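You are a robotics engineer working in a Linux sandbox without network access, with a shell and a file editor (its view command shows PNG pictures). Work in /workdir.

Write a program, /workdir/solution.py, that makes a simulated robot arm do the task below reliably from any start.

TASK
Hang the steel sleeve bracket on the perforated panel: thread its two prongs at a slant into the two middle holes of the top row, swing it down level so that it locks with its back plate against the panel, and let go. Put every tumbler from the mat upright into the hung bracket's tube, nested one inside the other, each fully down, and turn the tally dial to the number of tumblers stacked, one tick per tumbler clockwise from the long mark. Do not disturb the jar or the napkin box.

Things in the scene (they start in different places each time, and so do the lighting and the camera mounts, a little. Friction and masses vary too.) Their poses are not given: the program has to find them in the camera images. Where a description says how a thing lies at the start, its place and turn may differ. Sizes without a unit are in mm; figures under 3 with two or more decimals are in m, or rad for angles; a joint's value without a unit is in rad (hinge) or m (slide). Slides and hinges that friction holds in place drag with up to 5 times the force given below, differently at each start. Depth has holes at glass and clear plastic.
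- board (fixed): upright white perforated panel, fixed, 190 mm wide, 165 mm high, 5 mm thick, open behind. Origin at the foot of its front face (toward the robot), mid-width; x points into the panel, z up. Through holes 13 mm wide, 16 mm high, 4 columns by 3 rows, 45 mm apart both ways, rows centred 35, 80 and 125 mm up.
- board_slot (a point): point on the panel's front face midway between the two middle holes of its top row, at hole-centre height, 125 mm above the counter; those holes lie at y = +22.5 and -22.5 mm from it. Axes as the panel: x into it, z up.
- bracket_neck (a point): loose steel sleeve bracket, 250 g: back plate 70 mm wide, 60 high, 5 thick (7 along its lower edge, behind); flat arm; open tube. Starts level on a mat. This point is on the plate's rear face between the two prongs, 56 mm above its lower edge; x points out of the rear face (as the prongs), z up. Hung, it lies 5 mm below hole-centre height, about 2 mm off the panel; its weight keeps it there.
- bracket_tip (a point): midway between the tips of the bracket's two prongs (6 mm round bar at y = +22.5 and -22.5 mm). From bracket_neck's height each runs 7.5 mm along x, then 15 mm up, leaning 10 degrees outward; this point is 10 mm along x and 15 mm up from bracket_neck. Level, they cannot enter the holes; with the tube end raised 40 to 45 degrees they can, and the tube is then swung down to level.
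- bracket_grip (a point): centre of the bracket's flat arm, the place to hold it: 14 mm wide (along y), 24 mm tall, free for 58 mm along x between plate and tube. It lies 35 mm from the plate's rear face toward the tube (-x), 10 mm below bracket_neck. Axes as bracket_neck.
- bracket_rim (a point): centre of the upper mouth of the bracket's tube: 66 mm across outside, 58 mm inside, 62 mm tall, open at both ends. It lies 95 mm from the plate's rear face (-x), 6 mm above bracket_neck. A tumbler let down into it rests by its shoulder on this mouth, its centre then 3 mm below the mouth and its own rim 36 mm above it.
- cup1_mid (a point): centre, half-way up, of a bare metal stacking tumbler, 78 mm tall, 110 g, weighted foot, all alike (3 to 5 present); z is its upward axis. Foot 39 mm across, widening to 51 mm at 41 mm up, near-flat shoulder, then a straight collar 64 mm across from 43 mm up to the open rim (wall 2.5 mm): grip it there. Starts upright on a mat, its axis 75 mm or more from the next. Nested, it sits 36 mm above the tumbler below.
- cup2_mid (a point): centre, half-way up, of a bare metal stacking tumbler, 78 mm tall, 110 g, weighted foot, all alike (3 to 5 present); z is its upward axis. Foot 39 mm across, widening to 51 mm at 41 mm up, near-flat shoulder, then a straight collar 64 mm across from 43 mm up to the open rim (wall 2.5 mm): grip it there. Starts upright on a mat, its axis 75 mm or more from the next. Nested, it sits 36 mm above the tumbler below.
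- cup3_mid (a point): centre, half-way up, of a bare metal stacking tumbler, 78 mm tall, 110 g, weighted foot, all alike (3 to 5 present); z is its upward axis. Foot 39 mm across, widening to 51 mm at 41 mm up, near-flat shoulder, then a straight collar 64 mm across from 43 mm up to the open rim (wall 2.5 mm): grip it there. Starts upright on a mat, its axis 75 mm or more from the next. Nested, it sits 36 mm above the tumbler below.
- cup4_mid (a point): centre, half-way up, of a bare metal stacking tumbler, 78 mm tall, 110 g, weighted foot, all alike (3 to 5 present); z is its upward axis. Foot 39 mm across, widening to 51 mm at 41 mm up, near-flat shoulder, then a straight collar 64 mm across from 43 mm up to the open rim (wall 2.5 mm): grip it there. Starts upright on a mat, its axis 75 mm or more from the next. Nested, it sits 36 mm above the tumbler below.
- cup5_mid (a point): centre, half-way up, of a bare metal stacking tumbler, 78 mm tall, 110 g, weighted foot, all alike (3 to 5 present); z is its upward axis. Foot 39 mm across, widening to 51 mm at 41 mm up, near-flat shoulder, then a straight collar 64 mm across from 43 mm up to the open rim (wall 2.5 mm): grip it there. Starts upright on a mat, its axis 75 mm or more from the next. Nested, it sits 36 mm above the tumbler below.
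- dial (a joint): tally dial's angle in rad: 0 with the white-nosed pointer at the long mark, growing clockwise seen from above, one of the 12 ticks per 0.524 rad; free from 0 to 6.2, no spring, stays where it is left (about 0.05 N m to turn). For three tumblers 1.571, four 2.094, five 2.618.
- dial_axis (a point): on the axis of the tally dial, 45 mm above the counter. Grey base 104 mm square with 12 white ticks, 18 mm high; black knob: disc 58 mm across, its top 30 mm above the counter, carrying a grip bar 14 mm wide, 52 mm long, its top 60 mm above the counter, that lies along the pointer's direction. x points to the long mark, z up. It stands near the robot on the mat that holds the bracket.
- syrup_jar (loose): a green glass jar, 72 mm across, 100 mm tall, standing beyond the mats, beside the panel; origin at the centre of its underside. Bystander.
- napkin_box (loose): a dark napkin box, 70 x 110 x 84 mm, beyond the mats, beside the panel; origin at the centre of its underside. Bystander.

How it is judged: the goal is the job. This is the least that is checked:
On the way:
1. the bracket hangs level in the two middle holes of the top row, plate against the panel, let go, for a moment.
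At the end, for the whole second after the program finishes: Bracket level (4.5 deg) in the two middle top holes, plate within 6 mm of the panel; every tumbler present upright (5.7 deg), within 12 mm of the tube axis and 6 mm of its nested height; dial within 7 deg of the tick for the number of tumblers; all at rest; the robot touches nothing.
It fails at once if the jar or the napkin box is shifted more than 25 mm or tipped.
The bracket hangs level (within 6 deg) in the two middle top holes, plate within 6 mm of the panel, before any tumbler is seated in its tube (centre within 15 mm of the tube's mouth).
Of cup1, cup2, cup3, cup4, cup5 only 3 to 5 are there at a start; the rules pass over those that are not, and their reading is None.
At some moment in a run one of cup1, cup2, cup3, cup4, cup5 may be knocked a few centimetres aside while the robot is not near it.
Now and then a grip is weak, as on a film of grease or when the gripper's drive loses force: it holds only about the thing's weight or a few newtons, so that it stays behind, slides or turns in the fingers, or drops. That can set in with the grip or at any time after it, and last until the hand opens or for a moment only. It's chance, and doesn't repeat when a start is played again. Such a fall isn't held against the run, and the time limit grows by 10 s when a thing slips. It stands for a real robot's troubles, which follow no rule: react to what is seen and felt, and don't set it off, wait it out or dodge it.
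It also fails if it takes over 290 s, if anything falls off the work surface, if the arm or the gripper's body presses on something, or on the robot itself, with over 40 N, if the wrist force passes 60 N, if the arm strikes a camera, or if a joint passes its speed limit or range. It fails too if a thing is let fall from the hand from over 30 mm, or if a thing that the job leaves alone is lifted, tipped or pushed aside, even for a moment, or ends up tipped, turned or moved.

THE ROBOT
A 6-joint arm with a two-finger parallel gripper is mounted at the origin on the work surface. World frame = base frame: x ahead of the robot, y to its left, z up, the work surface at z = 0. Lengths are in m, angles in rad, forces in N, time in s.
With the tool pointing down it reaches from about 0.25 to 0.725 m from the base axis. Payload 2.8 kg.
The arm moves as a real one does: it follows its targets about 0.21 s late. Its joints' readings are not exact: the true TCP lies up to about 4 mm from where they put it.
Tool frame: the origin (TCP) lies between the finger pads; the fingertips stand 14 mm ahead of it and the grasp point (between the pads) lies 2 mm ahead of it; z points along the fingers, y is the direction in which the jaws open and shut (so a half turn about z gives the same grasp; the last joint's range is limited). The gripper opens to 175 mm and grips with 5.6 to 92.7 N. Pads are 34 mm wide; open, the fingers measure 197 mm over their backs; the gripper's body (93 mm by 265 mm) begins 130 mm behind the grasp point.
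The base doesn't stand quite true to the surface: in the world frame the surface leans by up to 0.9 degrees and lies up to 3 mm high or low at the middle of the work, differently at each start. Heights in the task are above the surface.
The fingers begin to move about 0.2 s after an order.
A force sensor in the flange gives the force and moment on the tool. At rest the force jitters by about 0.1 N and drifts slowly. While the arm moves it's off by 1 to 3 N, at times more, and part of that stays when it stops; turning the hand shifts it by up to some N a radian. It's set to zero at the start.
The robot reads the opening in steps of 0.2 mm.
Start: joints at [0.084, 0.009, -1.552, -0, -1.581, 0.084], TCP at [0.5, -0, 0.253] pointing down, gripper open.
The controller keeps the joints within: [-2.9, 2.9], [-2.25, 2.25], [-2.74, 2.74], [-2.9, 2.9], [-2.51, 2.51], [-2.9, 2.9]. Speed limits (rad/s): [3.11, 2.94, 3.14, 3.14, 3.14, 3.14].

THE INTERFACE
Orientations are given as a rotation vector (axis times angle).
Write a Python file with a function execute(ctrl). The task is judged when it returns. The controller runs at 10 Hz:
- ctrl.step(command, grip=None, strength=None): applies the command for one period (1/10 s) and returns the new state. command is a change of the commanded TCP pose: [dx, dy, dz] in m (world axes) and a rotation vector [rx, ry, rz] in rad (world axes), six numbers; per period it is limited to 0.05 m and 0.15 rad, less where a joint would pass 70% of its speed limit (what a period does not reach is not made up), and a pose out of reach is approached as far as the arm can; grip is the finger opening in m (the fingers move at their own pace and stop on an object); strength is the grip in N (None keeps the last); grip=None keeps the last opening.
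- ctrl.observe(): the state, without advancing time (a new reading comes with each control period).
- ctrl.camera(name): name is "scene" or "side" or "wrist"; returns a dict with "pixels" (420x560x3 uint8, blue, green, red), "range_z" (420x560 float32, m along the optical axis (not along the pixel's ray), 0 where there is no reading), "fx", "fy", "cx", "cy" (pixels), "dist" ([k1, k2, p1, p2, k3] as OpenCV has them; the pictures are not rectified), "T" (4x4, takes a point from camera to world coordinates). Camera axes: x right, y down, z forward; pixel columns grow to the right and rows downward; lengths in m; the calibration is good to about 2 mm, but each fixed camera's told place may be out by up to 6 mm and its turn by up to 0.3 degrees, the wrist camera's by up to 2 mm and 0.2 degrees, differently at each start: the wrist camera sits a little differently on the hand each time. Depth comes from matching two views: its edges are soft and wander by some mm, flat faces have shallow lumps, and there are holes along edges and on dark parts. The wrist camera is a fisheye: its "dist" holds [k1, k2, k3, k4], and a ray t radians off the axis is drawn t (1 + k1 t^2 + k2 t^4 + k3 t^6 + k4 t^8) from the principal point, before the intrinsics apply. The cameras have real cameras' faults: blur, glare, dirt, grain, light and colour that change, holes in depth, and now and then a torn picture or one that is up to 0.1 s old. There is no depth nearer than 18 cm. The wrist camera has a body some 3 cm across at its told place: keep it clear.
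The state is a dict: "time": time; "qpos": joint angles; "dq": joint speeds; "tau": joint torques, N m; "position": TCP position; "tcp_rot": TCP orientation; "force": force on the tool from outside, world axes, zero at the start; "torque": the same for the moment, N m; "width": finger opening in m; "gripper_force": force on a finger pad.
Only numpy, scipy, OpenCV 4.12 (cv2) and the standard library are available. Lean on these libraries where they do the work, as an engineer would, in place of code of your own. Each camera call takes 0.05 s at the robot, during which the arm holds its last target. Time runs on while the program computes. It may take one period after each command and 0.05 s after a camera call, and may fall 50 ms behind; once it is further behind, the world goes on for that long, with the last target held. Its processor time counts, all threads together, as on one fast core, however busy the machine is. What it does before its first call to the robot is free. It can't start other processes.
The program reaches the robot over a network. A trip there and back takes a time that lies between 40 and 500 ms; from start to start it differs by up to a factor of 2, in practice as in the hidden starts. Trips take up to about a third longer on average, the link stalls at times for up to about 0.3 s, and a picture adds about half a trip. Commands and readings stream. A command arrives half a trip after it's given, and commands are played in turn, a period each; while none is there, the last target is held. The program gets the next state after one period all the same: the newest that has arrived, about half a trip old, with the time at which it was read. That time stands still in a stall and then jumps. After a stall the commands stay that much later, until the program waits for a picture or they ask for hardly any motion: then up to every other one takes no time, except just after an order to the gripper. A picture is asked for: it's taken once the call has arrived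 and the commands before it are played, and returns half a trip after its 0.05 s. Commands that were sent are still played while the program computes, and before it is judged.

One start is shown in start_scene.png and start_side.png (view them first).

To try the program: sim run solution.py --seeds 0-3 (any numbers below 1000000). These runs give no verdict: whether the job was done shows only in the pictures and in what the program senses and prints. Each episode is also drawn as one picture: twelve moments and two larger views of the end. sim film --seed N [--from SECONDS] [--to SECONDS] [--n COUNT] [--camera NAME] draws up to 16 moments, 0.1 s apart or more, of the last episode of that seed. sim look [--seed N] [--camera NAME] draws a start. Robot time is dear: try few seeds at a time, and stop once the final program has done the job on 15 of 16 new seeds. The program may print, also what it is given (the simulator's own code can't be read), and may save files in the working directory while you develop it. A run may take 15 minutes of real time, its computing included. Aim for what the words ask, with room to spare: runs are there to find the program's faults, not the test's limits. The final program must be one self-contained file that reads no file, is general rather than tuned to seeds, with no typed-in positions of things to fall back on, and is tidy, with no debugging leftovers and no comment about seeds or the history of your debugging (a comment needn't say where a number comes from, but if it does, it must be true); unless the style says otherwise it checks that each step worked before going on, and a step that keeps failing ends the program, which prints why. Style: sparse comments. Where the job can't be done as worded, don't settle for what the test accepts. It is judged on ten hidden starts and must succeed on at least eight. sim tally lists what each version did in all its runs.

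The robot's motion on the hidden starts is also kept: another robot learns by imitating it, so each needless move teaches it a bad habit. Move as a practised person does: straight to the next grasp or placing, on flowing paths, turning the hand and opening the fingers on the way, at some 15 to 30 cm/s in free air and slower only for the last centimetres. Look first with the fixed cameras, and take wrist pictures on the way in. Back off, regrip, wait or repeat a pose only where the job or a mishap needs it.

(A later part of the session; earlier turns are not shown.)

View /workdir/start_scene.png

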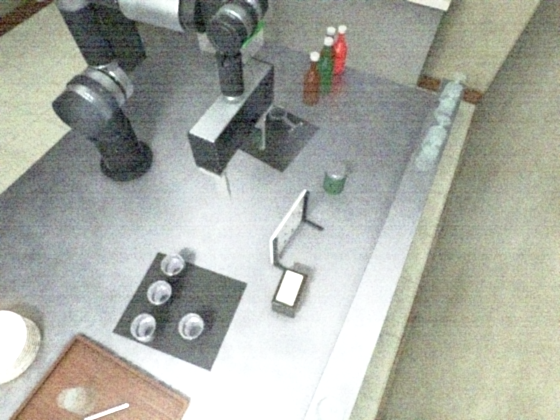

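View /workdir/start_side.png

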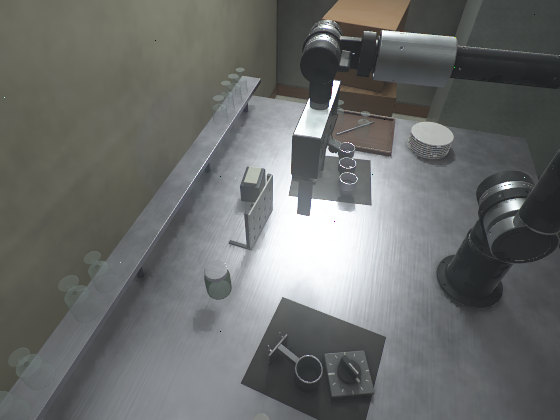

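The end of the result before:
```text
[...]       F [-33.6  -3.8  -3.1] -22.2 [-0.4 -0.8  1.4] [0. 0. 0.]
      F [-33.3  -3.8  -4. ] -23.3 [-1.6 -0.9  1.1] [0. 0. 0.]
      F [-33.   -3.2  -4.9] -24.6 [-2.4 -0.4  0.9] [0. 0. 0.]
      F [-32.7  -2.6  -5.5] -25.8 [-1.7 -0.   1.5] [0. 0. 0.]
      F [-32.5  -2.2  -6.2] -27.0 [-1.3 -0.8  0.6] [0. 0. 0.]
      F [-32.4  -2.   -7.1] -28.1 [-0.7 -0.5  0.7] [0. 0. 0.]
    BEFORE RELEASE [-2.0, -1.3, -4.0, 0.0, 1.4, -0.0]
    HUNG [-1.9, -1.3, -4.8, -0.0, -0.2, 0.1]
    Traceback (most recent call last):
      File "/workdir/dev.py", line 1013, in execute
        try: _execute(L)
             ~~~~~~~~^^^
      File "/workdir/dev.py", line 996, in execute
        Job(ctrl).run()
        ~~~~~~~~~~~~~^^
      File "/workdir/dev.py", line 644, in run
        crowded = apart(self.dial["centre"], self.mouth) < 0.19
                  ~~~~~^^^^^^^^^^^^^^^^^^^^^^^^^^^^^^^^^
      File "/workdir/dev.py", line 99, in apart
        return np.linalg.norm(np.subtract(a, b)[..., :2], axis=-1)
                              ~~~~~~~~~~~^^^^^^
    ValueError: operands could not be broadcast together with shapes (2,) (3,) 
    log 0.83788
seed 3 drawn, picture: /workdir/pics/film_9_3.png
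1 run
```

```bash
cd /workdir; python3 - <<'E'
s=open('solution.py').read()
s=s.replace("return np.linalg.norm(np.subtract(a, b)[..., :2], axis=-1)","return np.linalg.norm(a[..., :2] - b[..., :2], axis=-1)")
s=s.replace("apart(points, 0) < 0.22","apart(points, np.zeros(2)) < 0.22")
open('solution.py','w').write(s)
E
cat solution.py logw.py > dev.py; sim run dev.py --seeds 4 | grep -v '   F '
```

```text
seed 4: ran (30.72 s, 0.26 s of it while the program computed)
  peaks (forces smoothed over 0.04 s; joint_speed as a share of its limit): {'wrist_N': 9.22, 'joint_speed': 0.69}
  printed:
    DIAL [ 0.388  -0.1771] [ 6.5 87.4] [-25.  -2.  -3.   0.] [43. -6.]
    DIAL [ 0.3819 -0.1756] [  9.  -89.4] [19.  5. -3. -2.] [1. 9.]
    DIAL [ 0.3891 -0.1806] [13.5 88.9] [ 86. -11.  -9.   0.] [94.  0.]
    HELD [26.4, 0.3, -11.1, -0.0, 31.7, -0.2] SLOT [679.3, -64.7, 125.9, -7.4, 0.0, 0.0] 39.954789876937866
    BEFORE RELEASE [-1.7, 0.3, -4.4, 0.1, 1.8, 0.2]
    HUNG [-2.3, 0.5, -5.0, -0.2, -0.6, -0.1]
    CUP [ 0.53   0.12   0.061 -0.391  0.   ] [0.5315 0.1213] [530.4, 121.5, 79.0, 0.0, 0.0, 0.0]
    PLACE [-0.3, 1.5, 18.7, 0.0, -0.5, -0.0] None
       seated True [-0.2 -0.1 -0. ] [-0.1  0.1  8.5  0.1  0.1]
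    CUP [ 0.512  0.213  0.061 -0.129  0.   ] [0.5132 0.2142] [512.1, 214.1, 78.2, 0.0, 0.0, 0.0]
    PLACE [-0.4, 1.9, 17.9, 0.0, -0.4, -0.0] [-0.2, -0.8, -1.8, 0.0, 0.0, 0.0]
       seated True [ 0.7 -0.9 -0.2] [-0.1  0.1  8.7  0.1 -0. ]
    CUP [ 0.391  0.153  0.061 -0.129  0.   ] [0.3988 0.1537] [397.5, 153.5, 79.1, 0.0, 0.0, 0.0]
    stopped: cup lost
    log 0.86068
seed 4 drawn, picture: /workdir/pics/film_10_4.png
1 run
```

```bash
cd /workdir; cat > tr.py <<'E'
import pickle,sys,numpy as np
from scipy.spatial.transform import Rotation
np.set_printoptions(precision=1,suppress=True,linewidth=200)
ev=pickle.load(open('data/run_%s.pkl'%sys.argv[1],'rb')); a,b=map(float,sys.argv[2:4])
for e in ev:
    s=e[4] if e[0]=='step' else e[3]
    if a<=s['time']<=b:
        if e[0]=='cam': print('cam',e[1],round(s['time'],2))
        else: print('%.2f'%s['time'],'cmd',e[1][:3]*1e3,'p',s['position']*1e3,'F',s['force'],'M',s['torque']*100,'w %.1f gf %.1f'%(s['width']*1e3,s['gripper_force']),e[2],e[3])
E
python3 tr.py 0.86068 27 31; sim film --seed 4 --from 28.5 --to 30.7 --n 12 --camera side
```

```text
27.07 cmd [ -0.2   0.  -17.8] p [413.8 131.2 212.3] F [-0.9  3.   1.5] M [15.2 10.3 -0.9] w 83.9 gf 0.0 0.084 16.0
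27.17 cmd [ -0.1   0.  -11.3] p [402.7 143.3 196.9] F [-1.2  3.6  0.5] M [16.5 11.3  0.3] w 83.9 gf 0.0 0.084 16.0
27.27 cmd [-0.   0.  -4.9] p [396.7 148.6 179. ] F [-0.1  1.8 -0. ] M [11.2  2.6 -0.8] w 83.9 gf 0.0 0.084 16.0
cam wrist 27.44
27.53 cmd [ 1.2  0.  -4.2] p [393.  152.  149.9] F [0.3 0.8 0.1] M [ 1.9 -0.3 -0.6] w 83.9 gf 0.0 0.084 16.0
27.63 cmd [ 2.7  0.1 -9.7] p [392.8 152.5 146.4] F [-0.3  0.2  0.5] M [ 2.1  0.5 -1.1] w 83.9 gf 0.0 0.084 16.0
27.73 cmd [  2.1   0.1 -15.7] p [393.5 153.1 143.1] F [0.1 0.1 1. ] M [-0.5 -0.7  0.1] w 83.9 gf 0.0 0.084 16.0
27.84 cmd [  0.3   0.  -18.7] p [395.2 154.1 135.6] F [ 0.1 -0.2  2.3] M [ 0.5 -0.4 -0.3] w 83.9 gf 0.0 0.084 16.0
27.93 cmd [ -0.1   0.  -13.5] p [396.5 154.8 124.9] F [0.1 0.9 2.4] M [1.9 0.6 0.2] w 83.9 gf 0.0 0.084 16.0
28.04 cmd [-0.1  0.  -7.8] p [397.3 154.9 108.7] F [-0.3  1.  -0.2] M [ 2.6 -2.8 -1.4] w 83.9 gf 0.0 0.084 16.0
28.14 cmd [-0.   0.  -4.6] p [397.2 154.6  93.8] F [ 0.4  1.2 -0.6] M [ 2.1 -3.2  0.2] w 83.9 gf 0.0 0.084 16.0
28.24 cmd [-0.   0.  -3.7] p [397.1 154.3  82.3] F [-0.   0.8 -0.2] M [ 0.9 -2.2 -0. ] w 83.9 gf 0.0 0.084 16.0
28.33 cmd [0. 0. 0.] p [397.4 154.   75.4] F [ 0.2 -0.5  0.4] M [ 0.7 -2.1 -0.5] w 83.9 gf 0.0 0.0 16.0
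28.44 cmd [0. 0. 0.] p [397.8 153.9  70.1] F [ 0.7  0.7 -0.1] M [ 0.4 -3.   0.1] w 83.9 gf 0.0 0.0 16.0
28.53 cmd [0. 0. 0.] p [397.9 153.7  67.6] F [ 0.2  0.4 -0. ] M [-1.2 -1.5 -0. ] w 83.6 gf 0.0 0.0 16.0
28.64 cmd [0. 0. 0.] p [398.1 153.7  66.5] F [-1.4 -5.4  4.9] M [-11.    2.5   1.9] w 64.7 gf 12.2 0.0 16.0
28.74 cmd [0. 0. 0.] p [398.1 153.7  66.5] F [-1.5 -0.1  6.9] M [-3.4 41.4 -0.9] w 64.6 gf 16.0 0.0 16.0
28.84 cmd [ 0.  -0.   5.1] p [398.3 153.8  66.4] F [-0.4  0.5  0.6] M [1.1 4.  5. ] w 64.1 gf 10.3 0.0 16.0
28.94 cmd [ 0.1 -0.  11.9] p [398.3 153.8  66.1] F [-0.3  0.4  0.7] M [ 2.5  0.3 -0.5] w 62.4 gf 2.6 0.0 16.0
29.04 cmd [ 1.3 -1.2 18.5] p [397.7 153.4  66.3] F [ 0.3  1.2 -1. ] M [10.2 -8.4 -1.6] w 62.4 gf 2.5 0.0 16.0
29.14 cmd [ 8.2 -8.8 22.2] p [396.  152.5  72.1] F [-0.   1.  -2.3] M [ 7.   0.1 -0.2] w 62.4 gf 2.5 0.0 16.0
29.24 cmd [ 12.7 -13.9  20.1] p [397.9 152.1  86.6] F [-0.3 -0.  -3. ] M [ 7.5  2.1 -0.2] w 62.4 gf 2.5 0.0 16.0
29.34 cmd [ 14.  -15.3  18.2] p [403.1 148.6 105.5] F [-1.6  1.2 -0.6] M [13.1  8.2 -1.5] w 40.1 gf 0.0 0.0 16.0
picture: /workdir/pics/part_0_4.png
```

View /workdir/pics/part_0_4.png

View /workdir/pics/film_10_4.png

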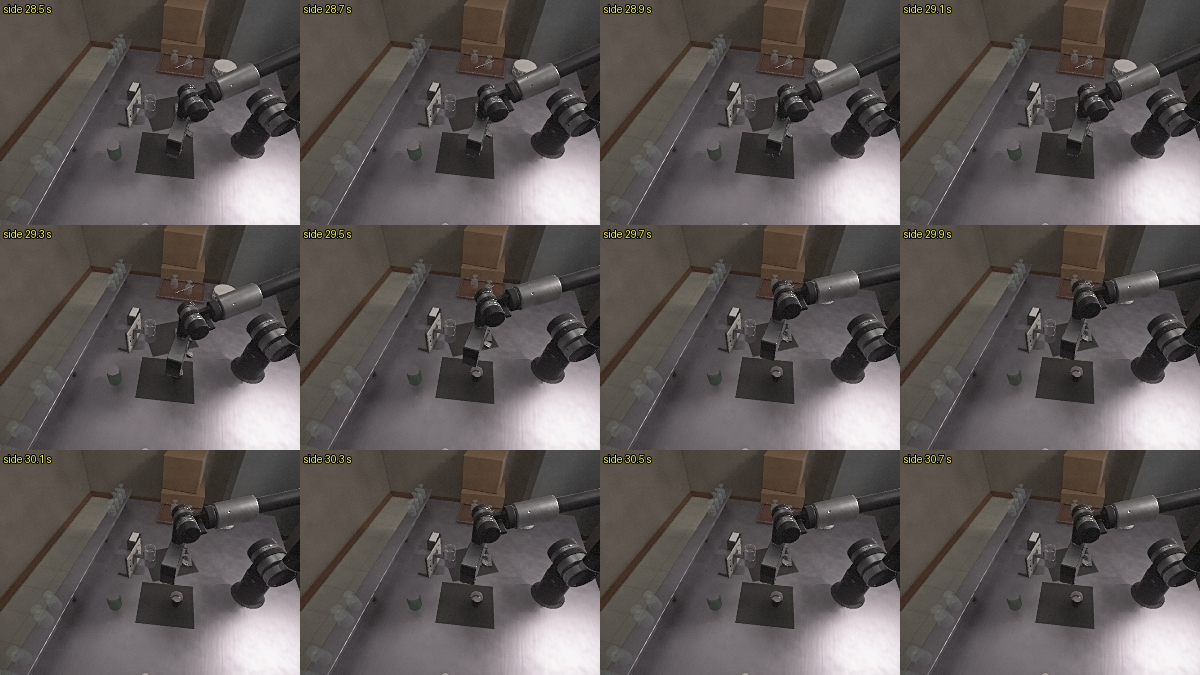

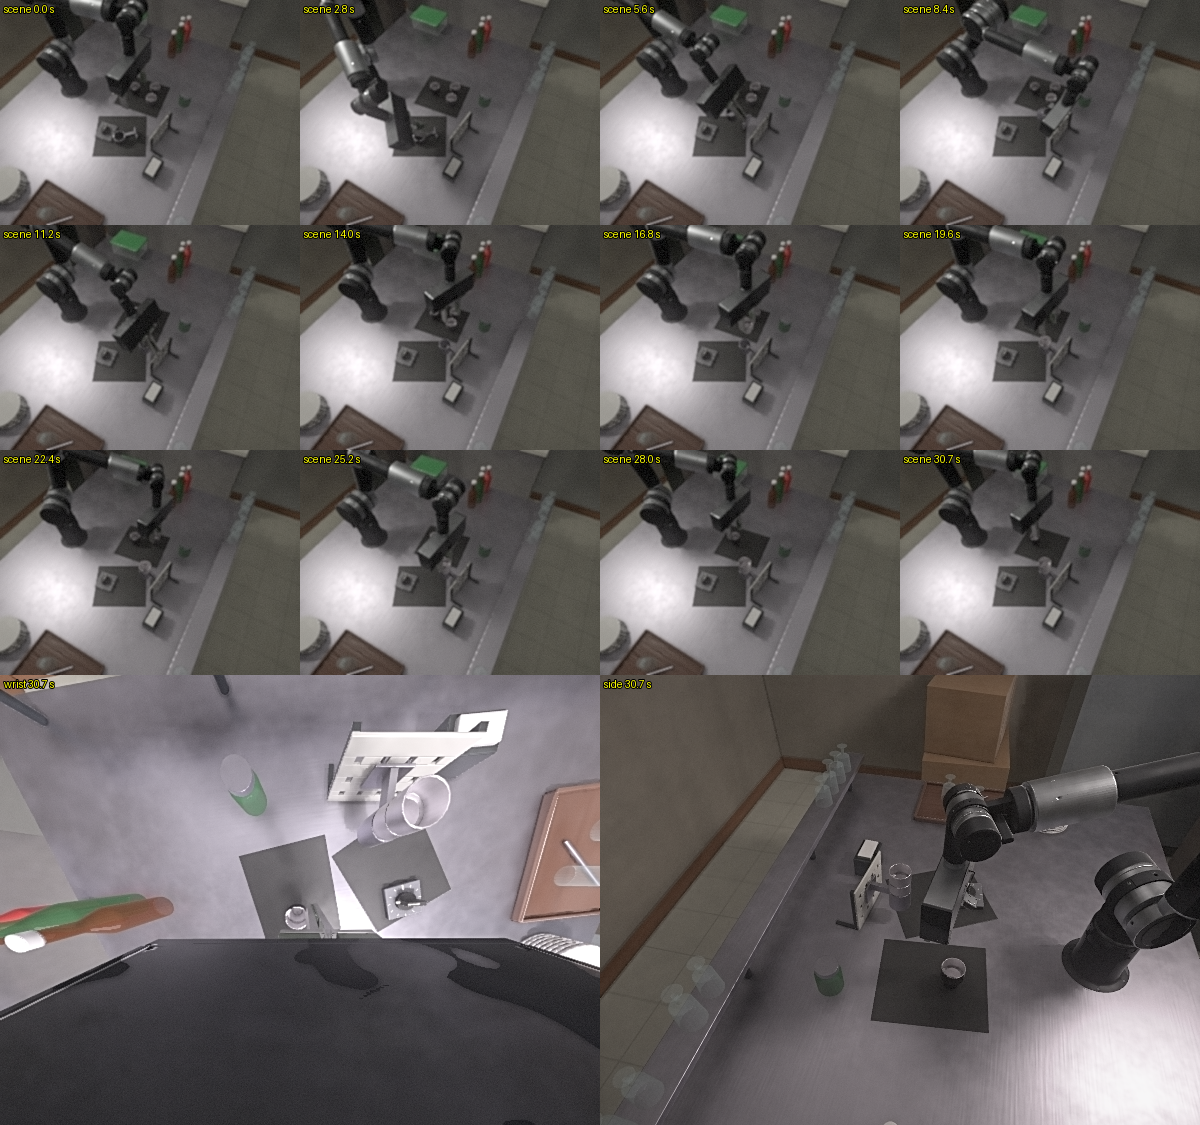

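```bash
cd /workdir; python3 - <<'E'
s=open('solution.py').read()
head=s[:s.index("# ---------------------------------------------------------------- the job")]
def rep(a,b):
    global head
    assert head.count(a)==1,a
    head=head.replace(a,b)
rep('''def register(distance''','''def circle(x, z, radius, count=8):
    return np.c_[radius * heading(np.arange(count) * 2 * np.pi / count).T + [x, 0], np.full(count, z)]


class Shape(NamedTuple):
    distance: Callable
    outline: np.ndarray
    rests: list
    # Where and how wide to take it when it has toppled.
    waist: tuple
    girth: float


CUP = Shape(cup_distance, np.vstack([circle(0, 0, 0.032), circle(0, -0.035, 0.032), circle(0, -CUP_H, 0.0195)]),
            [turn(0, tilt) for tilt in np.radians([0, 74, 180])], (0, 0, -0.018), 0.064)
BRACKET = Shape(bracket_distance,
                np.vstack([circle(MOUTH[0], MOUTH[2], 0.033), circle(MOUTH[0], -NECK_H, 0.033),
                           *product([0], (-0.035, 0.035), (-NECK_H, 0.004)), *product([0.01], (-0.025, 0.025), [0.018])]),
                [Rotation.from_euler("x", roll, degrees=True).as_matrix() for roll in (0, 90, -90, 180)],
                (-0.064, 0, -0.032), 0.128)


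def register(distance''')
rep("from itertools import product\n","from itertools import product\nfrom typing import Callable, NamedTuple\n")
rep('''def ring_balls(centre, radius):
    return np.array([(*(centre[:2] + (radius - 0.008) * heading(a)), centre[2] + 0.008, 0.008)
                     for a in np.arange(8) * np.pi / 4])
''','''def load_balls(shape, held):
    return np.c_[apply(held, shape.outline), np.zeros(len(shape.outline))]


def reachable(pose):
    wrist = withdrawn(pose, 0.393)[:3]
    return 0.27 < np.linalg.norm(wrist - [0, 0, 0.289]) < 0.83 and np.hypot(*wrist[:2]) > 0.2
''')
rep('''def find_dial(''','''def stack_count(views, mouth, most=5):
    """How many collars stand one on another above the tube's mouth."""
    for count in range(most, 0, -1):
        collar = mouth + circle(0, CUP_NEST * count - 0.01, RING_R, 24)
        past = np.concatenate([view.beyond(collar) for view in views])
        if np.sum(np.abs(past + 0.004) < 0.016) > max(np.sum(past > 0.018), 3):
            return count
    return 0


def strays(points, columns):
    """The points low on the counter that belong to none of the columns."""
    points = between(points, 0.012, 0.085)
    return points[np.all(apart(points[:, None], columns) > columns[:, 2] + 0.008, axis=1)]


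def find_heap(points):
    """Centre of the largest heap among stray points, or None."""
    score = annulus_mean(occupancy(points, 0.028, 0.085, 2), 0, 0.04)
    if score.max() < 0.2:
        return None
    return around(points, cell_centre(np.unravel_index(score.argmax(), score.shape)), 0.11)[:, :2].mean(0)


def measure_fallen(shape, points):
    """The frame of a shape that lies in one of its resting positions, or None."""
    guesses = []
    for rest, yaw in product(shape.rests, np.arange(16) * np.pi / 8):
        outline = shape.outline @ (turn(yaw) @ rest).T
        guesses.append(frame([*(points.mean(0) - outline.mean(0))[:2], -outline[:, 2].min()], turn(yaw) @ rest))
    few = points[::len(points) // 400 + 1]
    guesses.sort(key=lambda T: np.minimum(np.abs(shape.distance(local(T, few))), 0.02).mean())
    stages = (0.03, 0.008), (0.012, 0.003), (0.004, 0.001)
    fits = [register(shape.distance, few, T, [0, 1, 2, 3, 4, 5], stages) for T in guesses[:8]]
    T, on = max(fits, key=lambda fit: len(fit[1]))
    return T if len(on) > 0.5 * len(few) else None


def find_dial(''')
rep('''    def release(self, width):''','''    def grasp(self, width, strength, tolerance=0.004):
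        """Close on something of this width; a limp grip is opened and taken again."""
        opening = self.grip
        for _ in range(2):
            if abs(self.close(strength) - width) > tolerance:
                return False
            self.held_width = self.width
            if not self.limp():
                return True
            self.release(opening)
        return False

    def limp(self):
        return self.state["gripper_force"] < 0.4 * self.strength

    def empty(self):
        return self.width < self.held_width - 0.006

    def failing(self):
        return self.empty() or self.limp()

    def release(self, width):''')
rep("self.grip = self.strength = None","self.grip, self.strength, self.held_width = self.width, None, 0.0")
rep('''def clear_route(start, goal, balls, columns, rise, drop, margin=0.02, creep=0.0):''','''def clear_route(start, goal, balls, columns, rise, drop, margin=0.02, creep=0.0):''')
job='''# ---------------------------------------------------------------- the job

class Job:
    def __init__(self, ctrl):
        self.arm = Arm(ctrl)
        self.bracket = self.slot = self.mouth = self.dial = self.clutter = None
        self.cups, self.total, self.stacked = [], 0, 0
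        self.mark_votes, self.nose_votes = [], []

    def run(self):
        self.survey()
        self.hang_bracket()
        if apart(self.dial["centre"], self.mouth) < 0.19:
            # Later, the turning gripper would sweep through the stack.
            self.set_dial(self.total)
            self.stack_cups()
        else:
            self.stack_cups()
            self.set_dial(self.stacked)
        print(f"done: {self.stacked} tumblers stacked and tallied")

    # ---- what is where

    def survey(self):
        arm = self.arm
        for _ in range(TRIES):
            shots = {name: arm.ctrl.camera(name) for name in CAMERAS[::-1]}
            a, b, c = View("wrist", shots["wrist"], np.eye(4), arm.counter @ arm.hand(), arm.width).plane
            arm.set_counter(frame([0, 0, c], Rotation.from_rotvec([b, -a, 0]).as_matrix()))
            views = [View(name, shots[name], arm.to_counter, arm.hand(), arm.width) for name in CAMERAS]
            clouds = [view.standing() for view in views]
            self.bracket, self.cups = find_loose(clouds)
            self.slot = next((slot for slot in map(find_panel, clouds) if slot is not None), None)
            if self.bracket is None or self.slot is None or not 3 <= len(self.cups) <= 5:
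                continue
            for view, cloud in list(zip(views, clouds))[::-1]:
                centre = find_dial(cloud, apply(self.bracket, MOUTH))
                if centre is not None:
                    self.read_dial(view, centre)
            if self.dial is not None:
                break
        else:
            raise Failure("the cameras do not show the bracket, the panel, the dial and 3 to 5 tumblers")
        self.total = len(self.cups)
        clutter = find_clutter(views)
        known = np.all(np.abs(local(self.slot, clutter[:, :3])[:, :2]) < [0.04, 0.125], axis=1)
        for centre in [*self.cups, self.bracket[:3, 3], apply(self.bracket, MOUTH)]:
            known |= apart(clutter, centre) < 0.062
        self.clutter = clutter[~known]
        print("SURVEY", show(self.bracket), show(self.slot), np.round(self.cups, 3).tolist())

    def columns(self, without=None):
        """Columns (x, y, radius, top) to keep clear of: everything but the tumbler at `without`."""
        def at_panel(spots, top):
            return [(*apply(self.slot, np.array([x, y, 0]))[:2], 0.012, top) for x, y in spots]

        columns = at_panel(product([0.008], np.linspace(-0.087, 0.087, 11)), 0.166)
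        columns += [(*self.dial["centre"], 0.03, 0.06), (*self.dial["centre"], 0.07, 0.018)]
        columns += [(*cup, 0.032, CUP_H) for cup in self.cups if without is None or apart(cup, without) > 0.03]
        if self.mouth is not None:
            columns += [(*self.mouth[:2], 0.034, self.stack_top())]
            columns += at_panel([(-0.05, 0), (-0.03, 0), (-0.01, -0.025), (-0.01, 0.025)], 0.126)
        return np.vstack([columns, self.clutter])

    def stack_top(self):
        return self.mouth[2] + CUP_NEST * self.stacked

    def travel(self, goal, load=None, rise=0.0, drop=0.02, stop=None, **options):
        """Fly to `goal` on a clear arc; False if `stop` cut it short."""
        arm = self.arm
        balls = hand_balls(max(arm.width, arm.grip))
        if load is not None:
            balls = np.vstack([balls, load])
        if arm.follow(clear_route(arm.pose, goal, balls, self.columns(), rise, drop, **options), stop):
            return True
        if stop and stop():
            return False
        raise Failure("the hand met something on its way")

    def reach_in(self, grasp, width, strength, tolerance=0.004):
        """Go the last stretch along the fingers and grasp; failing that, come back out."""
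        arm, opening = self.arm, self.arm.grip
        if arm.move(withdrawn(grasp, 0.055), grasp, creep=0.008, blend=0.025, bump=9.0):
            if arm.grasp(width, strength, tolerance):
                return True
        self.let_go(opening)
        return False

    def let_go(self, opening, distance=0.085):
        self.arm.release(opening)
        self.arm.move(withdrawn(self.arm.pose, distance))

    # ---- mishaps

    def set_down(self, shape, held, opening, pitch, yaws):
        """Stand the held thing on the nearest free spot, the hand at this pitch, and let go."""
        arm = self.arm
        load = load_balls(shape, held)
        height = 0.002 - (load[:, :3] @ turn(0, pitch).T)[:, 2].min()
        balls, columns, here = np.vstack([hand_balls(opening), load]), self.columns(), arm.here()
        offsets = sorted(product(np.arange(-7, 8) * 0.04, repeat=2), key=np.linalg.norm)
        poses = (np.r_[here[:2] + offset, height, yaw, pitch] for offset, yaw in product(offsets, yaws))
        for pose in poses:
            low = here[2] < height + 0.03 and apart(pose, here) < 0.01 and abs(pitch - here[4]) < 0.1
            inside = 0.36 < np.hypot(*pose[:2]) < 0.66 and abs(pose[1]) < 0.46 and reachable(pose)
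            if low or inside and clearances(pose, balls, columns)[0] > 0.025:
                break
        else:
            raise Failure("there is no free spot to set it down")
        if low or self.travel(raised(pose, 0.03), load, drop=0.0, stop=arm.empty):
            arm.move(pose, speed=0.08, creep=0.015, bump=6.0, stop=arm.empty, settle=2)
        if arm.empty():
            return self.rise_empty(opening)
        self.let_go(opening)

    def rise_empty(self, opening):
        """After losing a thing: lift the fingers clear of it, then open them."""
        arm = self.arm
        arm.move(raised(arm.pose, max(0.01, CUP_HOVER - arm.pose[2])))
        arm.grip = opening

    def look_round(self, attempt):
        """All three cameras; after a first vain try, from over the middle of the counter."""
        if attempt:
            yaw = yaw_of(self.slot) + (0.0, 0.7, -0.7)[(attempt - 1) % 3]
            self.travel(np.r_[self.slot[:2, 3] * 0.6, 0.3, yaw, 0])
        return [self.arm.still_look()] + [self.arm.look(name) for name in CAMERAS[1:]]

    def inspect_fallen(self, shape, views):
        """Find a fallen thing, hover over it until it lies still and return its frame, or None."""
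        arm, columns = self.arm, self.columns()
        heaps = (find_heap(strays(view.standing(), columns)) for view in views)
        centre = next((heap for heap in heaps if heap is not None), None)
        if centre is None:
            return None
        yaw = np.arctan2(centre[1], centre[0])
        arm.grip = shape.girth + 0.035
        hover = np.r_[np.clip(np.linalg.norm(centre) - 0.05, 0.3, 0.68) * heading(yaw), 0.18, yaw, 0]
        while clearances(hover, hand_balls(arm.grip), columns)[0] < 0.02 and hover[2] < 0.34:
            hover[2] += 0.02
        self.travel(hover)
        last = None
        for _ in range(12):
            points = around(strays(arm.still_look().standing(), columns), centre, 0.15)
            heap = find_heap(points)
            if heap is None:
                return None
            if last is not None and apart(heap, last) < 0.002:
                T = measure_fallen(shape, around(points, heap, 0.7 * shape.girth + 0.015))
                print("FALLEN", show(T), None if T is None else np.degrees(tilt_of(T)))
                return T
            centre = last = heap
        return None

    def stand_up(self, shape, T):
        """Take a toppled thing with the hand leaning one way and set it down leaning the other."""
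        arm = self.arm
        waist, swing = apply(T, np.array(shape.waist)), min(tilt_of(T), np.pi / 2)
        toward = np.arctan2(T[1, 2], T[0, 2])
        if tilt_of(T) > 2.6:
            toward = yaw_of(T) if shape is CUP else np.arctan2(T[1, 0], T[0, 0]) + np.pi / 2
        outward = np.arctan2(waist[1], waist[0])
        yaw = outward + wrap(toward - outward, np.pi)
        sign = np.sign(np.cos(yaw - toward))
        balls, columns = hand_balls(arm.grip), self.columns()
        grasps = [np.r_[waist, yaw, sign * lean] for lean in swing / 2 + np.radians([0, -12, 12, -24])]
        gaps = [clearances([grasp, withdrawn(grasp, 0.05)], balls, columns).min() if reachable(grasp) else -1
                for grasp in grasps]
        if max(gaps) < -0.004:
            raise Failure("a fallen thing lies where the hand cannot take it")
        grasp = grasps[np.argmax(np.minimum(gaps, 0.008))]
        opening = arm.grip
        self.travel(withdrawn(grasp, 0.08))
        if self.reach_in(grasp, shape.girth, BRACKET_FORCE, 0.016):
            held = np.linalg.inv(pose_frame(grasp)) @ T
            pitch = grasp[4] - sign * swing
            arm.move(raised(grasp, 0.06), stop=arm.empty)
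            # Leaning across the arm's reach keeps the wrist far from straight.
            sideways = outward + np.radians([60, -60, 90, -90])
            self.set_down(shape, held, opening, pitch, sorted(sideways, key=lambda other: abs(other - yaw)))

    # ---- the bracket

    def hang_bracket(self):
        for _ in range(2 * TRIES):
            if self.bracket is None:
                self.relocate_bracket()
            if self.mouth is None and self.pick_bracket():
                self.hook_bracket()
            if self.mouth is not None:
                return
        raise Failure("the bracket could not be hung")

    def relocate_bracket(self):
        for attempt in range(2 * TRIES):
            views = self.look_round(attempt)
            if self.confirm_hung(views[0]):
                return
            self.bracket = find_loose([view.standing() for view in views])[0]
            if self.bracket is None:
                self.bracket = self.inspect_fallen(BRACKET, views)
            if self.bracket is not None:
                if tilt_of(self.bracket) < 0.6:
                    return
                self.stand_up(BRACKET, self.bracket)
        raise Failure("the bracket is lost")

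    def bracket_grasp(self):
        return np.r_[apply(self.bracket, BRACKET_GRIP), yaw_of(self.bracket), pitch_of(self.bracket) - LEAN]

    def off_panel(self, points):
        p = local(self.slot, points)
        return points[(np.abs(p[:, 0] - 0.008) > 0.0105) | (np.abs(p[:, 1]) > 0.1)]

    def pick_bracket(self):
        arm = self.arm
        arm.grip = BRACKET_OPEN
        self.travel(withdrawn(self.bracket_grasp(), 0.085))
        arm.hold(1)
        points = around(arm.look().points, apply(self.bracket, MOUTH / 2), 0.11)
        self.bracket = measure_bracket(between(self.off_panel(points), 0.022, 0.13), [self.bracket])
        return self.bracket is not None and self.reach_in(self.bracket_grasp(), 0.014, BRACKET_FORCE)

    def held_bracket(self, view, held):
        """The neck's frame in the hand, or None."""
        points = self.off_panel(around(view.points, view.hand[:3, 3], 0.12))
        points = between(points, max(0.022, view.hand[2, 3] - 0.1), view.hand[2, 3] + 0.07)
        swings = np.radians([0, -15, -30, -45, 15, -60])
        seen = measure_bracket(points, (view.hand @ frame([0, 0, 0], turn(0, s)) @ held for s in swings))
        return None if seen is None else np.linalg.inv(view.hand) @ seen

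    def neck_pose(self, held, x, z, slant):
        """The hand's pose that puts the neck at x, z (mm) from the slot at this slant (degrees)."""
        yaw, pitch = yaw_of(self.slot), np.radians(slant) - pitch_of(held)
        return np.r_[apply(self.slot, np.array([x, 0, z]) / 1000) - turn(yaw, pitch) @ held[:3, 3], yaw, pitch]

    def hook_bracket(self):
        """Carry the grasped bracket to the panel and hang it; on a mishap it ends up out of the hand."""
        arm = self.arm
        held = square = np.linalg.inv(pose_frame(self.bracket_grasp())) @ self.bracket
        self.bracket = None
        arrived = self.travel(self.neck_pose(held, *SIGHTING), load_balls(BRACKET, held), 0.08, 0.0, arm.failing)
        for _ in range(TRIES):
            if arm.empty():
                break
            view = arm.still_look() if arrived else arm.look()
            seen = self.held_bracket(view, held)
            held = held if seen is None else seen
            shifted = abs(pitch_of(held) - LEAN) > 0.12 or np.linalg.norm((held - square)[:3, 3]) > 0.007
            print("HELD", show(seen), arm.state["gripper_force"], shifted)
            if not arrived or shifted or arm.failing():
                break
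            slot = measure_slot(view, self.slot)
            print("SLOT", show(slot))
            if seen is None or slot is None:
                continue
            self.slot = slot
            if self.thread(held) and self.lock(held):
                self.let_go(BRACKET_OPEN)
                arm.hold(1)
                self.confirm_hung(arm.look())
                return
            if not arm.empty():
                self.unthread(held)
        if arm.empty():
            self.rise_empty(BRACKET_OPEN)
        else:
            self.set_down(BRACKET, held, BRACKET_OPEN, -pitch_of(held), [arm.pose[3]])

    def thread(self, held):
        arm = self.arm
        entry = [self.neck_pose(held, *spot) for spot in THREAD]
        if not arm.move(self.neck_pose(held, -45, 0, 38), entry[0], creep=0.008, stop=arm.failing, bump=12.0):
            return False
        arm.hold(1)
        arm.start_feeling()
        return arm.comply(trajectory(entry, speed=0.018), 12.0, arm.failing)

    def lock(self, held):
        """Swing the threaded bracket down; True once it is seen level with its neck at the holes."""
        arm = self.arm
        spots = SWING
        for _ in range(TRIES):
            swing = [self.neck_pose(held, *spot) for spot in spots]
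            arm.comply([*trajectory(swing[:-2], speed=0.12), *trajectory(swing[-3:], speed=0.05)], 30.0, arm.empty)
            arm.hold(2)
            view = arm.look()
            seen = self.held_bracket(view, held)
            if seen is None:
                spots = SWING[-1:] * 3
                continue
            held, neck = seen, np.linalg.inv(self.slot) @ view.hand @ seen
            print("LOCK", show(neck))
            if np.any(np.abs(neck[:3, 3]) > [0.007, 0.007, 0.009]):
                return False
            slant = np.degrees(pitch_of(neck))
            if slant < 7:
                return True
            spots = [(neck[0, 3] * 1000, neck[2, 3] * 1000, slant), *(spot for spot in SWING if spot[2] < slant)]
            arm.start_feeling()
        return False

    def unthread(self, held):
        """Back out the way the prongs went in."""
        arm = self.arm
        way = [self.neck_pose(held, *spot) for spot in (*THREAD, *SWING[1:])]
        reached = np.argmin([np.linalg.norm((pose - arm.here()) * [1, 1, 1, 0, 0.05]) for pose in way])
        if apart(way[reached], arm.pose) < 0.012:
            arm.comply(trajectory([arm.pose - np.r_[arm.give, 0, 0], *way[:reached][::-1], way[0]], speed=0.04), 35.0, arm.empty)
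        arm.move(self.neck_pose(held, -45, 0, 38), self.neck_pose(held, *SIGHTING), stop=arm.empty)

    def confirm_hung(self, view):
        expected = self.slot @ frame(HUNG)
        points = self.off_panel(between(around(view.points, apply(expected, MOUTH / 2), 0.11), 0.05, 0.15))
        seen = measure_bracket(points, [expected])
        print("HUNG", show(None if seen is None else np.linalg.inv(self.slot) @ seen))
        if seen is not None and tilt_of(seen) < 0.07 and np.linalg.norm((seen - expected)[:3, 3]) < 0.007:
            self.mouth = apply(seen, MOUTH)
        return self.mouth is not None

    # ---- the tumblers

    def stack_cups(self):
        misses = 0
        while misses < 2 * TRIES:
            if not self.cups:
                self.recount()
                if not self.cups:
                    return
            misses = 0 if self.pick_cup() and self.place_cup() else misses + 1
        raise Failure("a tumbler could not be stacked")

    def recount(self):
        """With no tumbler known to be left: count the stack and look for any that are missing."""
        arm = self.arm
        if self.rise_off_stack():
            arm.move(raised(arm.pose, self.rise_off_stack()))
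        view = arm.look()
        self.note_cups(view)
        print("COUNT", stack_count([view], self.mouth), self.stacked, self.total, self.cups)
        if self.cups or stack_count([view], self.mouth) == self.stacked >= self.total:
            return
        for attempt in range(2 * TRIES):
            views = self.look_round(attempt)
            self.stacked = stack_count(views, self.mouth)
            self.cups = find_loose([view.standing() for view in views])[1]
            print("RECOUNT", self.stacked, self.cups)
            if self.cups or self.stacked >= self.total:
                return
            fallen = self.inspect_fallen(CUP, views)
            if fallen is not None:
                if tilt_of(fallen) > 0.5:
                    self.stand_up(CUP, fallen)
                    self.note_cups(arm.still_look())
                else:
                    self.cups = [fallen[:2, 3]]
                if self.cups:
                    return
        raise Failure("a tumbler is lost")

    def note_cups(self, view):
        """Bring the list of standing tumblers up to date with a wrist picture."""
        seen = [ring["centre"] for ring in find_rings(view.standing()) if ring["top"] > 0.068]
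        seen = [cup for cup in seen if apart(cup, self.mouth) > 0.03]
        for cup in self.cups:
            gone = np.mean(view.beyond(np.r_[cup, 0] + circle(0, 0.07, RING_R, 12)) > 0.025) > 0.7
            if not gone and all(apart(cup, other) > 0.056 for other in seen):
                seen.append(cup)
        self.cups = seen

    def cup_grasp(self, cup, yaw_now):
        """The best grasp of a standing tumbler, and its merit: about the room it leaves."""
        yaws = yaw_of(self.slot) + np.radians(np.arange(-100, 101, 5))
        poses = np.array([(*cup, CUP_H - CUP_GRIP_DEPTH, yaw, 0) for yaw in yaws])
        balls, columns = hand_balls(CUP_OPEN), self.columns(cup)
        finger = balls[:, 2] < 0.1
        room = np.minimum(clearances(poses, balls[finger], columns), clearances(poses, balls[~finger], columns) - 0.012)
        merit = np.minimum(room, 0.012) - 0.003 * np.abs(yaws - yaw_now)
        return poses[merit.argmax()], merit.max()

    def next_grasp(self, yaw_now):
        """Of the tumblers with room around them, the nearest to the stack, while that is still low."""
        options = [self.cup_grasp(cup, yaw_now) for cup in self.cups]
        return max(options, key=lambda option: min(option[1], 0.003) - 0.03 * apart(option[0], self.mouth))

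    def pick_cup(self):
        arm = self.arm
        grasp, _ = self.next_grasp(yaw_of(self.slot))
        arm.grip = CUP_OPEN
        self.travel(np.r_[grasp[:2], CUP_HOVER, grasp[3:]], rise=self.rise_off_stack(), drop=0.035)
        view = arm.look()
        self.note_cups(view)
        cup = min(self.cups, key=lambda cup: apart(cup, grasp), default=None)
        if cup is None or apart(cup, grasp) > 0.06:
            return False
        rim = measure_cup(view.points, frame([*cup, CUP_H + view.floor(cup)]))
        if rim is None:
            self.cups = [other for other in self.cups if other is not cup]
            return False
        hover_yaw = grasp[3]
        grasp, merit = self.cup_grasp(rim[:2, 3], hover_yaw)
        print("CUP", round(arm.state["time"], 1), np.round(arm.pose, 3), show(rim), round(grasp[3], 2), round(merit, 4))
        if merit < 0 and self.next_grasp(hover_yaw)[1] > merit + 0.003:
            return False
        if merit < -0.012:
            raise Failure("a tumbler stands where the hand cannot take it")
        grasp[2] += np.clip(rim[2, 3] - CUP_H, -0.004, 0.004)
        if abs(grasp[3] - hover_yaw) > 0.2 or apart(grasp, arm.pose) > 0.015:
            self.travel(raised(grasp, 0.06), drop=0.0)
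        if not self.reach_in(grasp, 0.064, CUP_FORCE):
            return False
        self.cups = [other for other in self.cups if other is not cup]
        return True

    def rise_off_stack(self):
        """How far the open fingers must go straight up to be free of the stack."""
        if apart(self.arm.pose, self.mouth) > 0.02:
            return 0.0
        return max(0.0, self.stack_top() + 0.05 - self.arm.pose[2])

    def place_cup(self):
        arm = self.arm
        held = frame([0, 0, CUP_GRIP_DEPTH])
        above = np.r_[self.mouth[:2], self.stack_top() + CUP_H - CUP_GRIP_DEPTH + 0.025, yaw_of(self.slot), 0]

        def give_up():
            return arm.empty() or arm.limp() and apart(arm.pose, above) > 0.04

        if self.travel(above, load_balls(CUP, held), 0.07, 0.0, give_up) and self.seat_cup(held):
            self.stacked += 1
            return True
        if arm.empty():
            self.rise_empty(CUP_OPEN)
        else:
            self.set_down(CUP, held, CUP_OPEN, 0.0, [arm.pose[3]])
        self.cups_after_mishap()
        return False

    def cups_after_mishap(self):
        view = self.arm.still_look()
        self.note_cups(view)
        if self.stacked + len(self.cups) != self.total:
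            views = [view] + [self.arm.look(name) for name in CAMERAS[1:]]
            self.stacked = stack_count(views, self.mouth)
            self.cups = []
            self.recount()

    def seat_cup(self, held):
        """From just above the stack: lower the held tumbler fully down and open the fingers."""
        arm = self.arm
        above = arm.pose
        for _ in range(TRIES - 1):
            arm.hold(1)
            view = arm.look()
            guesses = (view.hand @ frame([0, 0, -slid]) @ held for slid in (0, 0.015))
            fits = (measure_cup(view.points, guess, (0, 1, 2, 4)) for guess in guesses)
            rim = next((fit for fit in fits if fit is not None), None)
            if arm.empty():
                return False
            if rim is None:
                continue
            seen = np.linalg.inv(view.hand) @ rim
            top = np.r_[self.mouth[:2], self.stack_top()]
            below = measure_cup(between(view.points, 0, top[2] + 0.008), frame(top), least=100) if self.stacked else None
            print("PLACE", show(seen), None if below is None else np.round((below[:3, 3] - top) * 1e3, 1), stack_count([view], self.mouth, self.stacked), arm.width)
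            if below is not None:
                top += np.clip((below[:3, 3] - top) * [0.5, 0.5, 1], -0.003, 0.003)
            elif stack_count([view], self.mouth, self.stacked) < self.stacked:
                continue
            yaw, pitch = above[3], -pitch_of(seen)
            if abs(pitch) > 0.3:
                return False
            seat = np.r_[top + [0, 0, CUP_NEST + 0.001] - turn(yaw, pitch) @ seen[:3, 3], yaw, pitch]
            rest = arm.force
            arm.move(np.r_[seat[:2], above[2] - 0.015, seat[3:]], seat, speed=0.15, creep=0.012, bump=8.0, settle=1)
            print("   seated", np.round(arm.force - rest, 1), np.round((arm.pose - seat)[:3] * 1e3, 1))
            if arm.pose[2] < seat[2] + 0.015:
                arm.release(CUP_OPEN)
                return True
            arm.move(above)
        return False

    # ---- the dial

    def read_dial(self, view, centre):
        dial = measure_dial(view, centre)
        if dial is None:
            return False
        self.dial = dial
        self.mark_votes += zip(dial["sides"], dial["marks"])
        self.nose_votes += zip(dial["ends"], dial["noses"])
        print("DIAL", np.round(dial["centre"], 4), np.round(np.degrees([dial["sides"][0], dial["ends"][0]]), 1), np.round(dial["marks"]), np.round(dial["noses"]))
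        return True

    def dial_turn(self, count):
        """The pointer's yaw, the yaw it must gain to show `count`, and how sure the reading is."""
        mark, mark_lead = elect(self.dial["sides"], self.mark_votes)
        nose, nose_lead = elect(self.dial["ends"], self.nose_votes)
        angle = (mark - nose + 0.04) % (2 * np.pi) - 0.04
        return nose, angle - count * TICK, min(mark_lead, nose_lead)

    def dial_stroke(self, nose, needed):
        """The hand's yaw at the bar, and as much of the needed turn as the wrist allows from it."""
        centre = self.dial["centre"]
        middle = np.arctan2(centre[1], centre[0]) + np.arcsin(0.042 / np.linalg.norm(centre))
        starts = [yaw for yaw in nose + np.pi * np.arange(-3, 4) if abs(yaw - middle) < WRIST_RANGE]
        strokes = [(yaw, np.clip(yaw + needed, middle - WRIST_RANGE, middle + WRIST_RANGE) - yaw) for yaw in starts]
        return min(strokes, key=lambda s: 20 * max(abs(needed - s[1]) - 0.02, 0) + abs(s[0] - self.arm.pose[3]))

    def set_dial(self, count):
        arm = self.arm
        yaw = self.dial_stroke(*self.dial_turn(count)[:2])[0]
        arm.grip = DIAL_OPEN
        self.travel(np.r_[self.dial["centre"] - 0.03 * heading(yaw), DIAL_HOVER, yaw, 0], drop=0.035)
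        for _ in range(2 * TRIES):
            arm.hold(2)
            read = self.read_dial(arm.look(), self.dial["centre"])
            nose, needed, lead = self.dial_turn(count)
            print("TURN", np.degrees([nose, needed]), lead)
            if not read or lead < 8:
                self.travel(np.r_[self.dial["centre"] - 0.06 * heading(arm.pose[3]), DIAL_HOVER, arm.pose[3], 0], drop=0.0)
                continue
            if abs(needed) < np.radians(3.5):
                return
            yaw, stroke = self.dial_stroke(nose, needed)
            grasp = np.r_[self.dial["centre"], DIAL_GRIP_H + self.dial["floor"], yaw, 0]
            if self.reach_in(grasp, 0.014, DIAL_FORCE):
                arm.start_feeling()
                arm.comply(trajectory([grasp, grasp + [0, 0, 0, stroke, 0]]), 30.0, lambda: arm.width > 0.02)
                arm.hold(1)
                self.nose_votes = [(nose + arm.pose[3] - yaw, 10.0)]
                self.let_go(DIAL_OPEN)
        raise Failure("the dial could not be set")


def show(T):
    return None if T is None else np.round(np.r_[T[:3, 3] * 1e3, np.degrees(Rotation.from_matrix(T[:3, :3]).as_euler("ZYX"))], 1).tolist()


def execute(ctrl):
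    try:
        Job(ctrl).run()
    except Failure as failure:
        print("stopped:", failure)
'''
rep('''    def close(self, strength):''','''    def start_feeling(self):
        self.rest, self.give = self.force, np.zeros(3)

    def comply(self, poses, limit, stop):
        """Play the poses, giving way to contact; False if `stop` said so or the push passed `limit`."""
        for pose in poses:
            push = self.force - self.rest
            if np.linalg.norm(push) > limit:
                self.ease_off()
                return False
            if stop():
                return False
            self.give += np.clip(5e-5 * (push - np.clip(push, -2.5, 2.5)), -6e-4, 6e-4)
            self.send(pose + np.r_[self.give, 0, 0])
        return True

    def ease_off(self):
        """Bring the target back to where the hand has got to."""
        start, end = self.pose, self.here()
        count = int(max(np.linalg.norm((end - start)[:3]) / 0.04, np.linalg.norm((end - start)[3:]) / 0.12)) + 1
        for pose in np.linspace(start, end, count + 1)[1:]:
            self.send(pose)

    def close(self, strength):''')
rep("self.follow(trajectory([self.pose, self.here()], speed=1.0), bump=np.inf)","self.ease_off()")
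rep("TRIES = 4\n",'CAMERAS = "wrist", "scene", "side"\nTRIES = 4\n')
rep("# Mid-line of the neck's free corridor about the slot: x and z in mm, slant in degrees.\n","# The neck's way about the slot, mid-way between the holes' edges: x and z in mm, slant in degrees.\nSIGHTING = (-80, 28, 0)\n")
rep("        self.set_counter(np.eye(4))\n","        self.set_counter(np.eye(4))\n        self.start_feeling()\n")
open('solution.py','w').write(head+job)
E
cat solution.py logw.py > dev.py; sim run dev.py --seeds 0-2
```

```text
seed 0: ran (58.76 s, 0.4 s of it while the program computed)
  peaks (forces smoothed over 0.04 s; joint_speed as a share of its limit): {'wrist_N': 23.44, 'joint_speed': 0.47}
  printed:
    DIAL [0.3025 0.3729] [80.  66.6] [-3. -3.  0. 65.] [151.   1.]
    SURVEY [474.7, 311.9, 56.0, 6.0, 0.0, 0.0] [639.4, -100.0, 125.0, -4.1, 0.0, 0.0] [[0.54, -0.218], [0.566, -0.307], [0.43, -0.31], [0.406, -0.216]]
    HELD [28.9, 0.3, -11.4, 0.1, 32.5, 0.5] 39.995182156562805 False
    SLOT [634.0, -87.1, 125.2, -5.2, 0.0, 0.0]
    LOCK [-2.0, -1.3, -4.0, -0.2, 1.9, 0.1]
    HUNG [-2.1, -0.8, -5.0, -0.1, -0.4, -0.5]
    CUP 14.7 [ 0.54  -0.218  0.14   0.956  0.   ] [539.0, -221.9, 79.9, 0.0, 0.0, 0.0] 1.04 0.0117
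    PLACE [0.6, -0.7, 18.6, 0.0, -0.1, 0.0] None 0 0.06318
       seated [ 1.2 -0.9  0.5] [0. 0. 0.]
    CUP 20.8 [ 0.406 -0.216  0.14  -0.178  0.   ] [409.6, -218.6, 80.7, 0.0, 0.0, 0.0] -0.18 0.0095
    PLACE [-1.5, -0.6, 19.8, -0.0, -0.6, 0.0] [ 0.1  0.2 -0.8] 1 0.06473999999999999
       seated [ 0.3 -0.2 -0.8] [0. 0. 0.]
    CUP 27.6 [ 0.564 -0.309  0.14   0.171  0.   ] [564.8, -310.5, 80.2, 0.0, 0.0, 0.0] 0.17 0.012
    PLACE [-0.1, -0.5, 20.1, 0.0, -0.8, 0.0] [0.4 0.4 1.5] 2 0.062556
       seated [1.1 0.2 0.3] [0. 0. 0.]
    CUP 34.9 [ 0.435 -0.31   0.14  -0.091  0.   ] [434.0, -310.9, 80.5, 0.0, 0.0, 0.0] -0.09 0.012
    PLACE [-0.9, -0.5, 17.6, -0.0, -0.7, 0.0] [-0.7  0.5 -0.9] 3 0.064272
       seated [-0.4  0.6  0.8] [0. 0. 0.]
    COUNT 4 4 4 []
    DIAL [0.3066 0.3727] [  79.5 -114.6] [-6. -4. -8. 70.] [ -4. 147.]
    TURN [ 65.38010214 164.11989786] 135.73397827148438
    DIAL [0.3107 0.3766] [79.  35.7] [ -7.  -5. -11.   0.] [ -7. 122.]
    TURN [215.74248728  13.25751272] 132.4575958251953
    DIAL [0.3088 0.3748] [  79.5 -145.3] [  2.  -2. -30.  63.] [121. -11.]
    TURN [-145.32319098   14.82319098] 196.97088623046875
    DIAL [0.3091 0.3759] [  79.  -131.7] [ -2.   0. -19.  78.] [170.  -4.]
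    TURN [-131.68388681    0.68388681] 179.9086456298828
    done: 4 tumblers stacked and tallied
    log 0.83547
seed 1: ran (48.45 s, 0.71 s of it while the program computed)
  peaks (forces smoothed over 0.04 s; joint_speed as a share of its limit): {'wrist_N': 29.92, 'joint_speed': 0.55}
  printed:
    DIAL [0.4152 0.2693] [66.5 89.3] [ 1.  0.  4. 77.] [108.   2.]
    DIAL [0.4179 0.2694] [ 68.  -94.1] [-1. -5. -4. 45.] [-2. 49.]
    SURVEY [599.6, 238.4, 56.0, 10.0, 0.0, 0.0] [712.1, -76.7, 125.0, -2.0, 0.0, 0.0] [[0.603, -0.214], [0.483, -0.359], [0.469, -0.277], [0.469, -0.188]]
    HELD [28.6, 1.8, -11.5, 0.3, 32.2, -0.0] 39.97079014778137 False
    SLOT [705.8, -74.5, 124.3, -3.8, 0.0, 0.0]
    LOCK [-2.3, -0.6, -4.3, 0.2, 1.9, -0.0]
    HUNG [-2.0, -0.4, -5.0, 0.0, -0.2, 0.0]
    CUP 13.8 [ 0.603 -0.214  0.14  -0.066  0.   ] [603.0, -217.4, 79.1, 0.0, 0.0, 0.0] -0.07 0.012
    PLACE [-0.3, 1.1, 17.7, 0.0, -0.1, -0.0] None 0 0.06473999999999999
       seated [-0.2  0.5  0.2] [0. 0. 0.]
    CUP 19.8 [ 0.469 -0.188  0.14   0.719  0.   ] [465.2, -189.3, 79.8, 0.0, 0.0, 0.0] 0.72 0.012
    PLACE [0.0, 0.6, 18.4, -0.0, -0.5, 0.0] [-0.3  0.3 -1.2] 1 0.062868
       seated [-0.   0.1  1. ] [0. 0. 0.]
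    CUP 26.2 [ 0.469 -0.28   0.14  -0.764  0.   ] [469.4, -280.6, 80.1, 0.0, 0.0, 0.0] -0.76 0.012
    PLACE [-0.8, 0.2, 16.8, 0.0, -0.6, -0.0] [-0.5  0.3  1. ] 2 0.062712
       seated [-0.5 -0.7  0.8] [0. 0. 0.]
    CUP 33.4 [ 0.484 -0.361  0.14  -0.066  0.   ] [481.7, -362.9, 79.6, 0.0, 0.0, 0.0] -0.07 0.012
    PLACE [-0.8, 0.0, 18.9, 0.0, -0.5, 0.0] [-0.7  0.6  0.8] 3 0.064584
       seated [ 0.   0.2 -0. ] [0. 0. 0.]
    COUNT 4 4 4 []
    DIAL [0.4199 0.2693] [67.  87.3] [-1. -2.  4. 40.] [103.  -5.]
    TURN [ 87.31155975 129.68844025] 154.57898
    DIAL [0.4191 0.2731] [  65.5 -142.3] [-1.  0. -2. 33.] [89. -4.]
    TURN [-142.29200398   -2.20799602] 99.36677551269531
    done: 4 tumblers stacked and tallied
    log 0.85086
seed 2: ran (60.78 s, 0.97 s of it while the program computed)
  peaks (forces smoothed over 0.04 s; joint_speed as a share of its limit): {'wrist_N': 20.2, 'joint_speed': 0.53}
  printed:
    DIAL [0.4653 0.2917] [ 10.  137.1] [58. -1. -9.  0.] [143.  -6.]
    DIAL [0.4568 0.2948] [ 13.5 -43.6] [ 20.   0.  -3. -20.] [ 3. 11.]
    DIAL [0.459  0.2862] [ 10.  135.7] [ 59.  -7.  -2. -11.] [119.  -7.]
    SURVEY [619.5, 207.7, 56.0, 2.0, 0.0, 0.0] [555.0, -33.5, 125.0, 0.0, 0.0, 0.0] [[0.586, -0.223], [0.586, -0.312], [0.459, -0.276], [0.481, -0.374], [0.465, -0.185]]
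    HELD [28.7, 0.0, -11.1, 0.2, 32.2, 0.1] 39.98915612697601 False
    SLOT [554.4, -33.5, 125.1, -0.1, 0.0, 0.0]
    LOCK [-2.3, 0.2, -4.5, 0.2, 1.9, 0.1]
    HUNG [-1.9, -0.4, -5.1, -0.2, -0.3, 0.1]
    CUP 14.6 [ 0.465 -0.185  0.14   0.61   0.   ] [467.4, -192.6, 79.3, 0.0, 0.0, 0.0] 0.78 0.0115
    PLACE [-0.3, -0.6, 19.0, 0.0, -0.4, -0.0] None 0 0.0624
       seated [ 0.5  0.7 -0.2] [0. 0. 0.]
    CUP 21.1 [ 0.585 -0.225  0.14  -0.787  0.   ] [585.5, -224.5, 78.3, 0.0, 0.0, 0.0] -0.79 0.012
    CUP 24.4 [ 0.585 -0.224  0.14  -0.787  0.   ] [584.0, -223.3, 78.6, 0.0, 0.0, 0.0] -0.79 0.012
    PLACE [1.8, -4.0, 15.0, -0.0, -3.3, -0.0] [-0.  -0.1 -1.5] 1 0.062244
       seated [ 1.1 -0.9  6.9] [0. 0. 0.]
    CUP 31.5 [ 0.46  -0.277  0.14  -0.001  0.   ] [458.2, -278.2, 78.9, 0.0, 0.0, 0.0] -0.0 0.012
    PLACE [-0.5, -0.2, 17.7, 0.0, -0.5, -0.0] [-1.3  0.5  1.3] 2 0.06473999999999999
       seated [-0.8  0.1  0.6] [0. 0. 0.]
    CUP 38.6 [ 0.585 -0.314  0.14  -0.001  0.   ] [585.4, -315.3, 79.2, 0.0, 0.0, 0.0] -0.0 0.012
    PLACE [0.3, -0.9, 16.6, 0.0, -0.4, 0.0] [-1.2 -0.2 -1.1] 3 0.064584
       seated [-0.6  0.4  0.8] [0. 0. 0.]
    CUP 46.1 [ 0.482 -0.375  0.14  -0.001  0.   ] [483.1, -374.5, 79.2, 0.0, 0.0, 0.0] -0.0 0.012
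    PLACE [-2.6, -0.3, 19.0, -0.0, -3.6, -0.0] [-2.1  0.5 -0.9] 4 0.062868
       seated [0.4 0.1 0.9] [0. 0. 0.]
    COUNT 5 5 5 []
    DIAL [0.4571 0.2884] [ 10.  135.3] [ 70.  -4.   0. -10.] [126.  -5.]
    TURN [135.2811917  84.7188083] 207.21425
    DIAL [0.4581 0.288 ] [   9.5 -140.1] [90. -3.  0. -3.] [150.  -1.]
    TURN [-140.08293625   -0.41706375] 159.94798278808594
    done: 5 tumblers stacked and tallied
    log 0.85169
seed 0 drawn, picture: /workdir/pics/film_13_0.png
seed 1 drawn, picture: /workdir/pics/film_13_1.png
seed 2 drawn, picture: /workdir/pics/film_13_2.png
3 run
```

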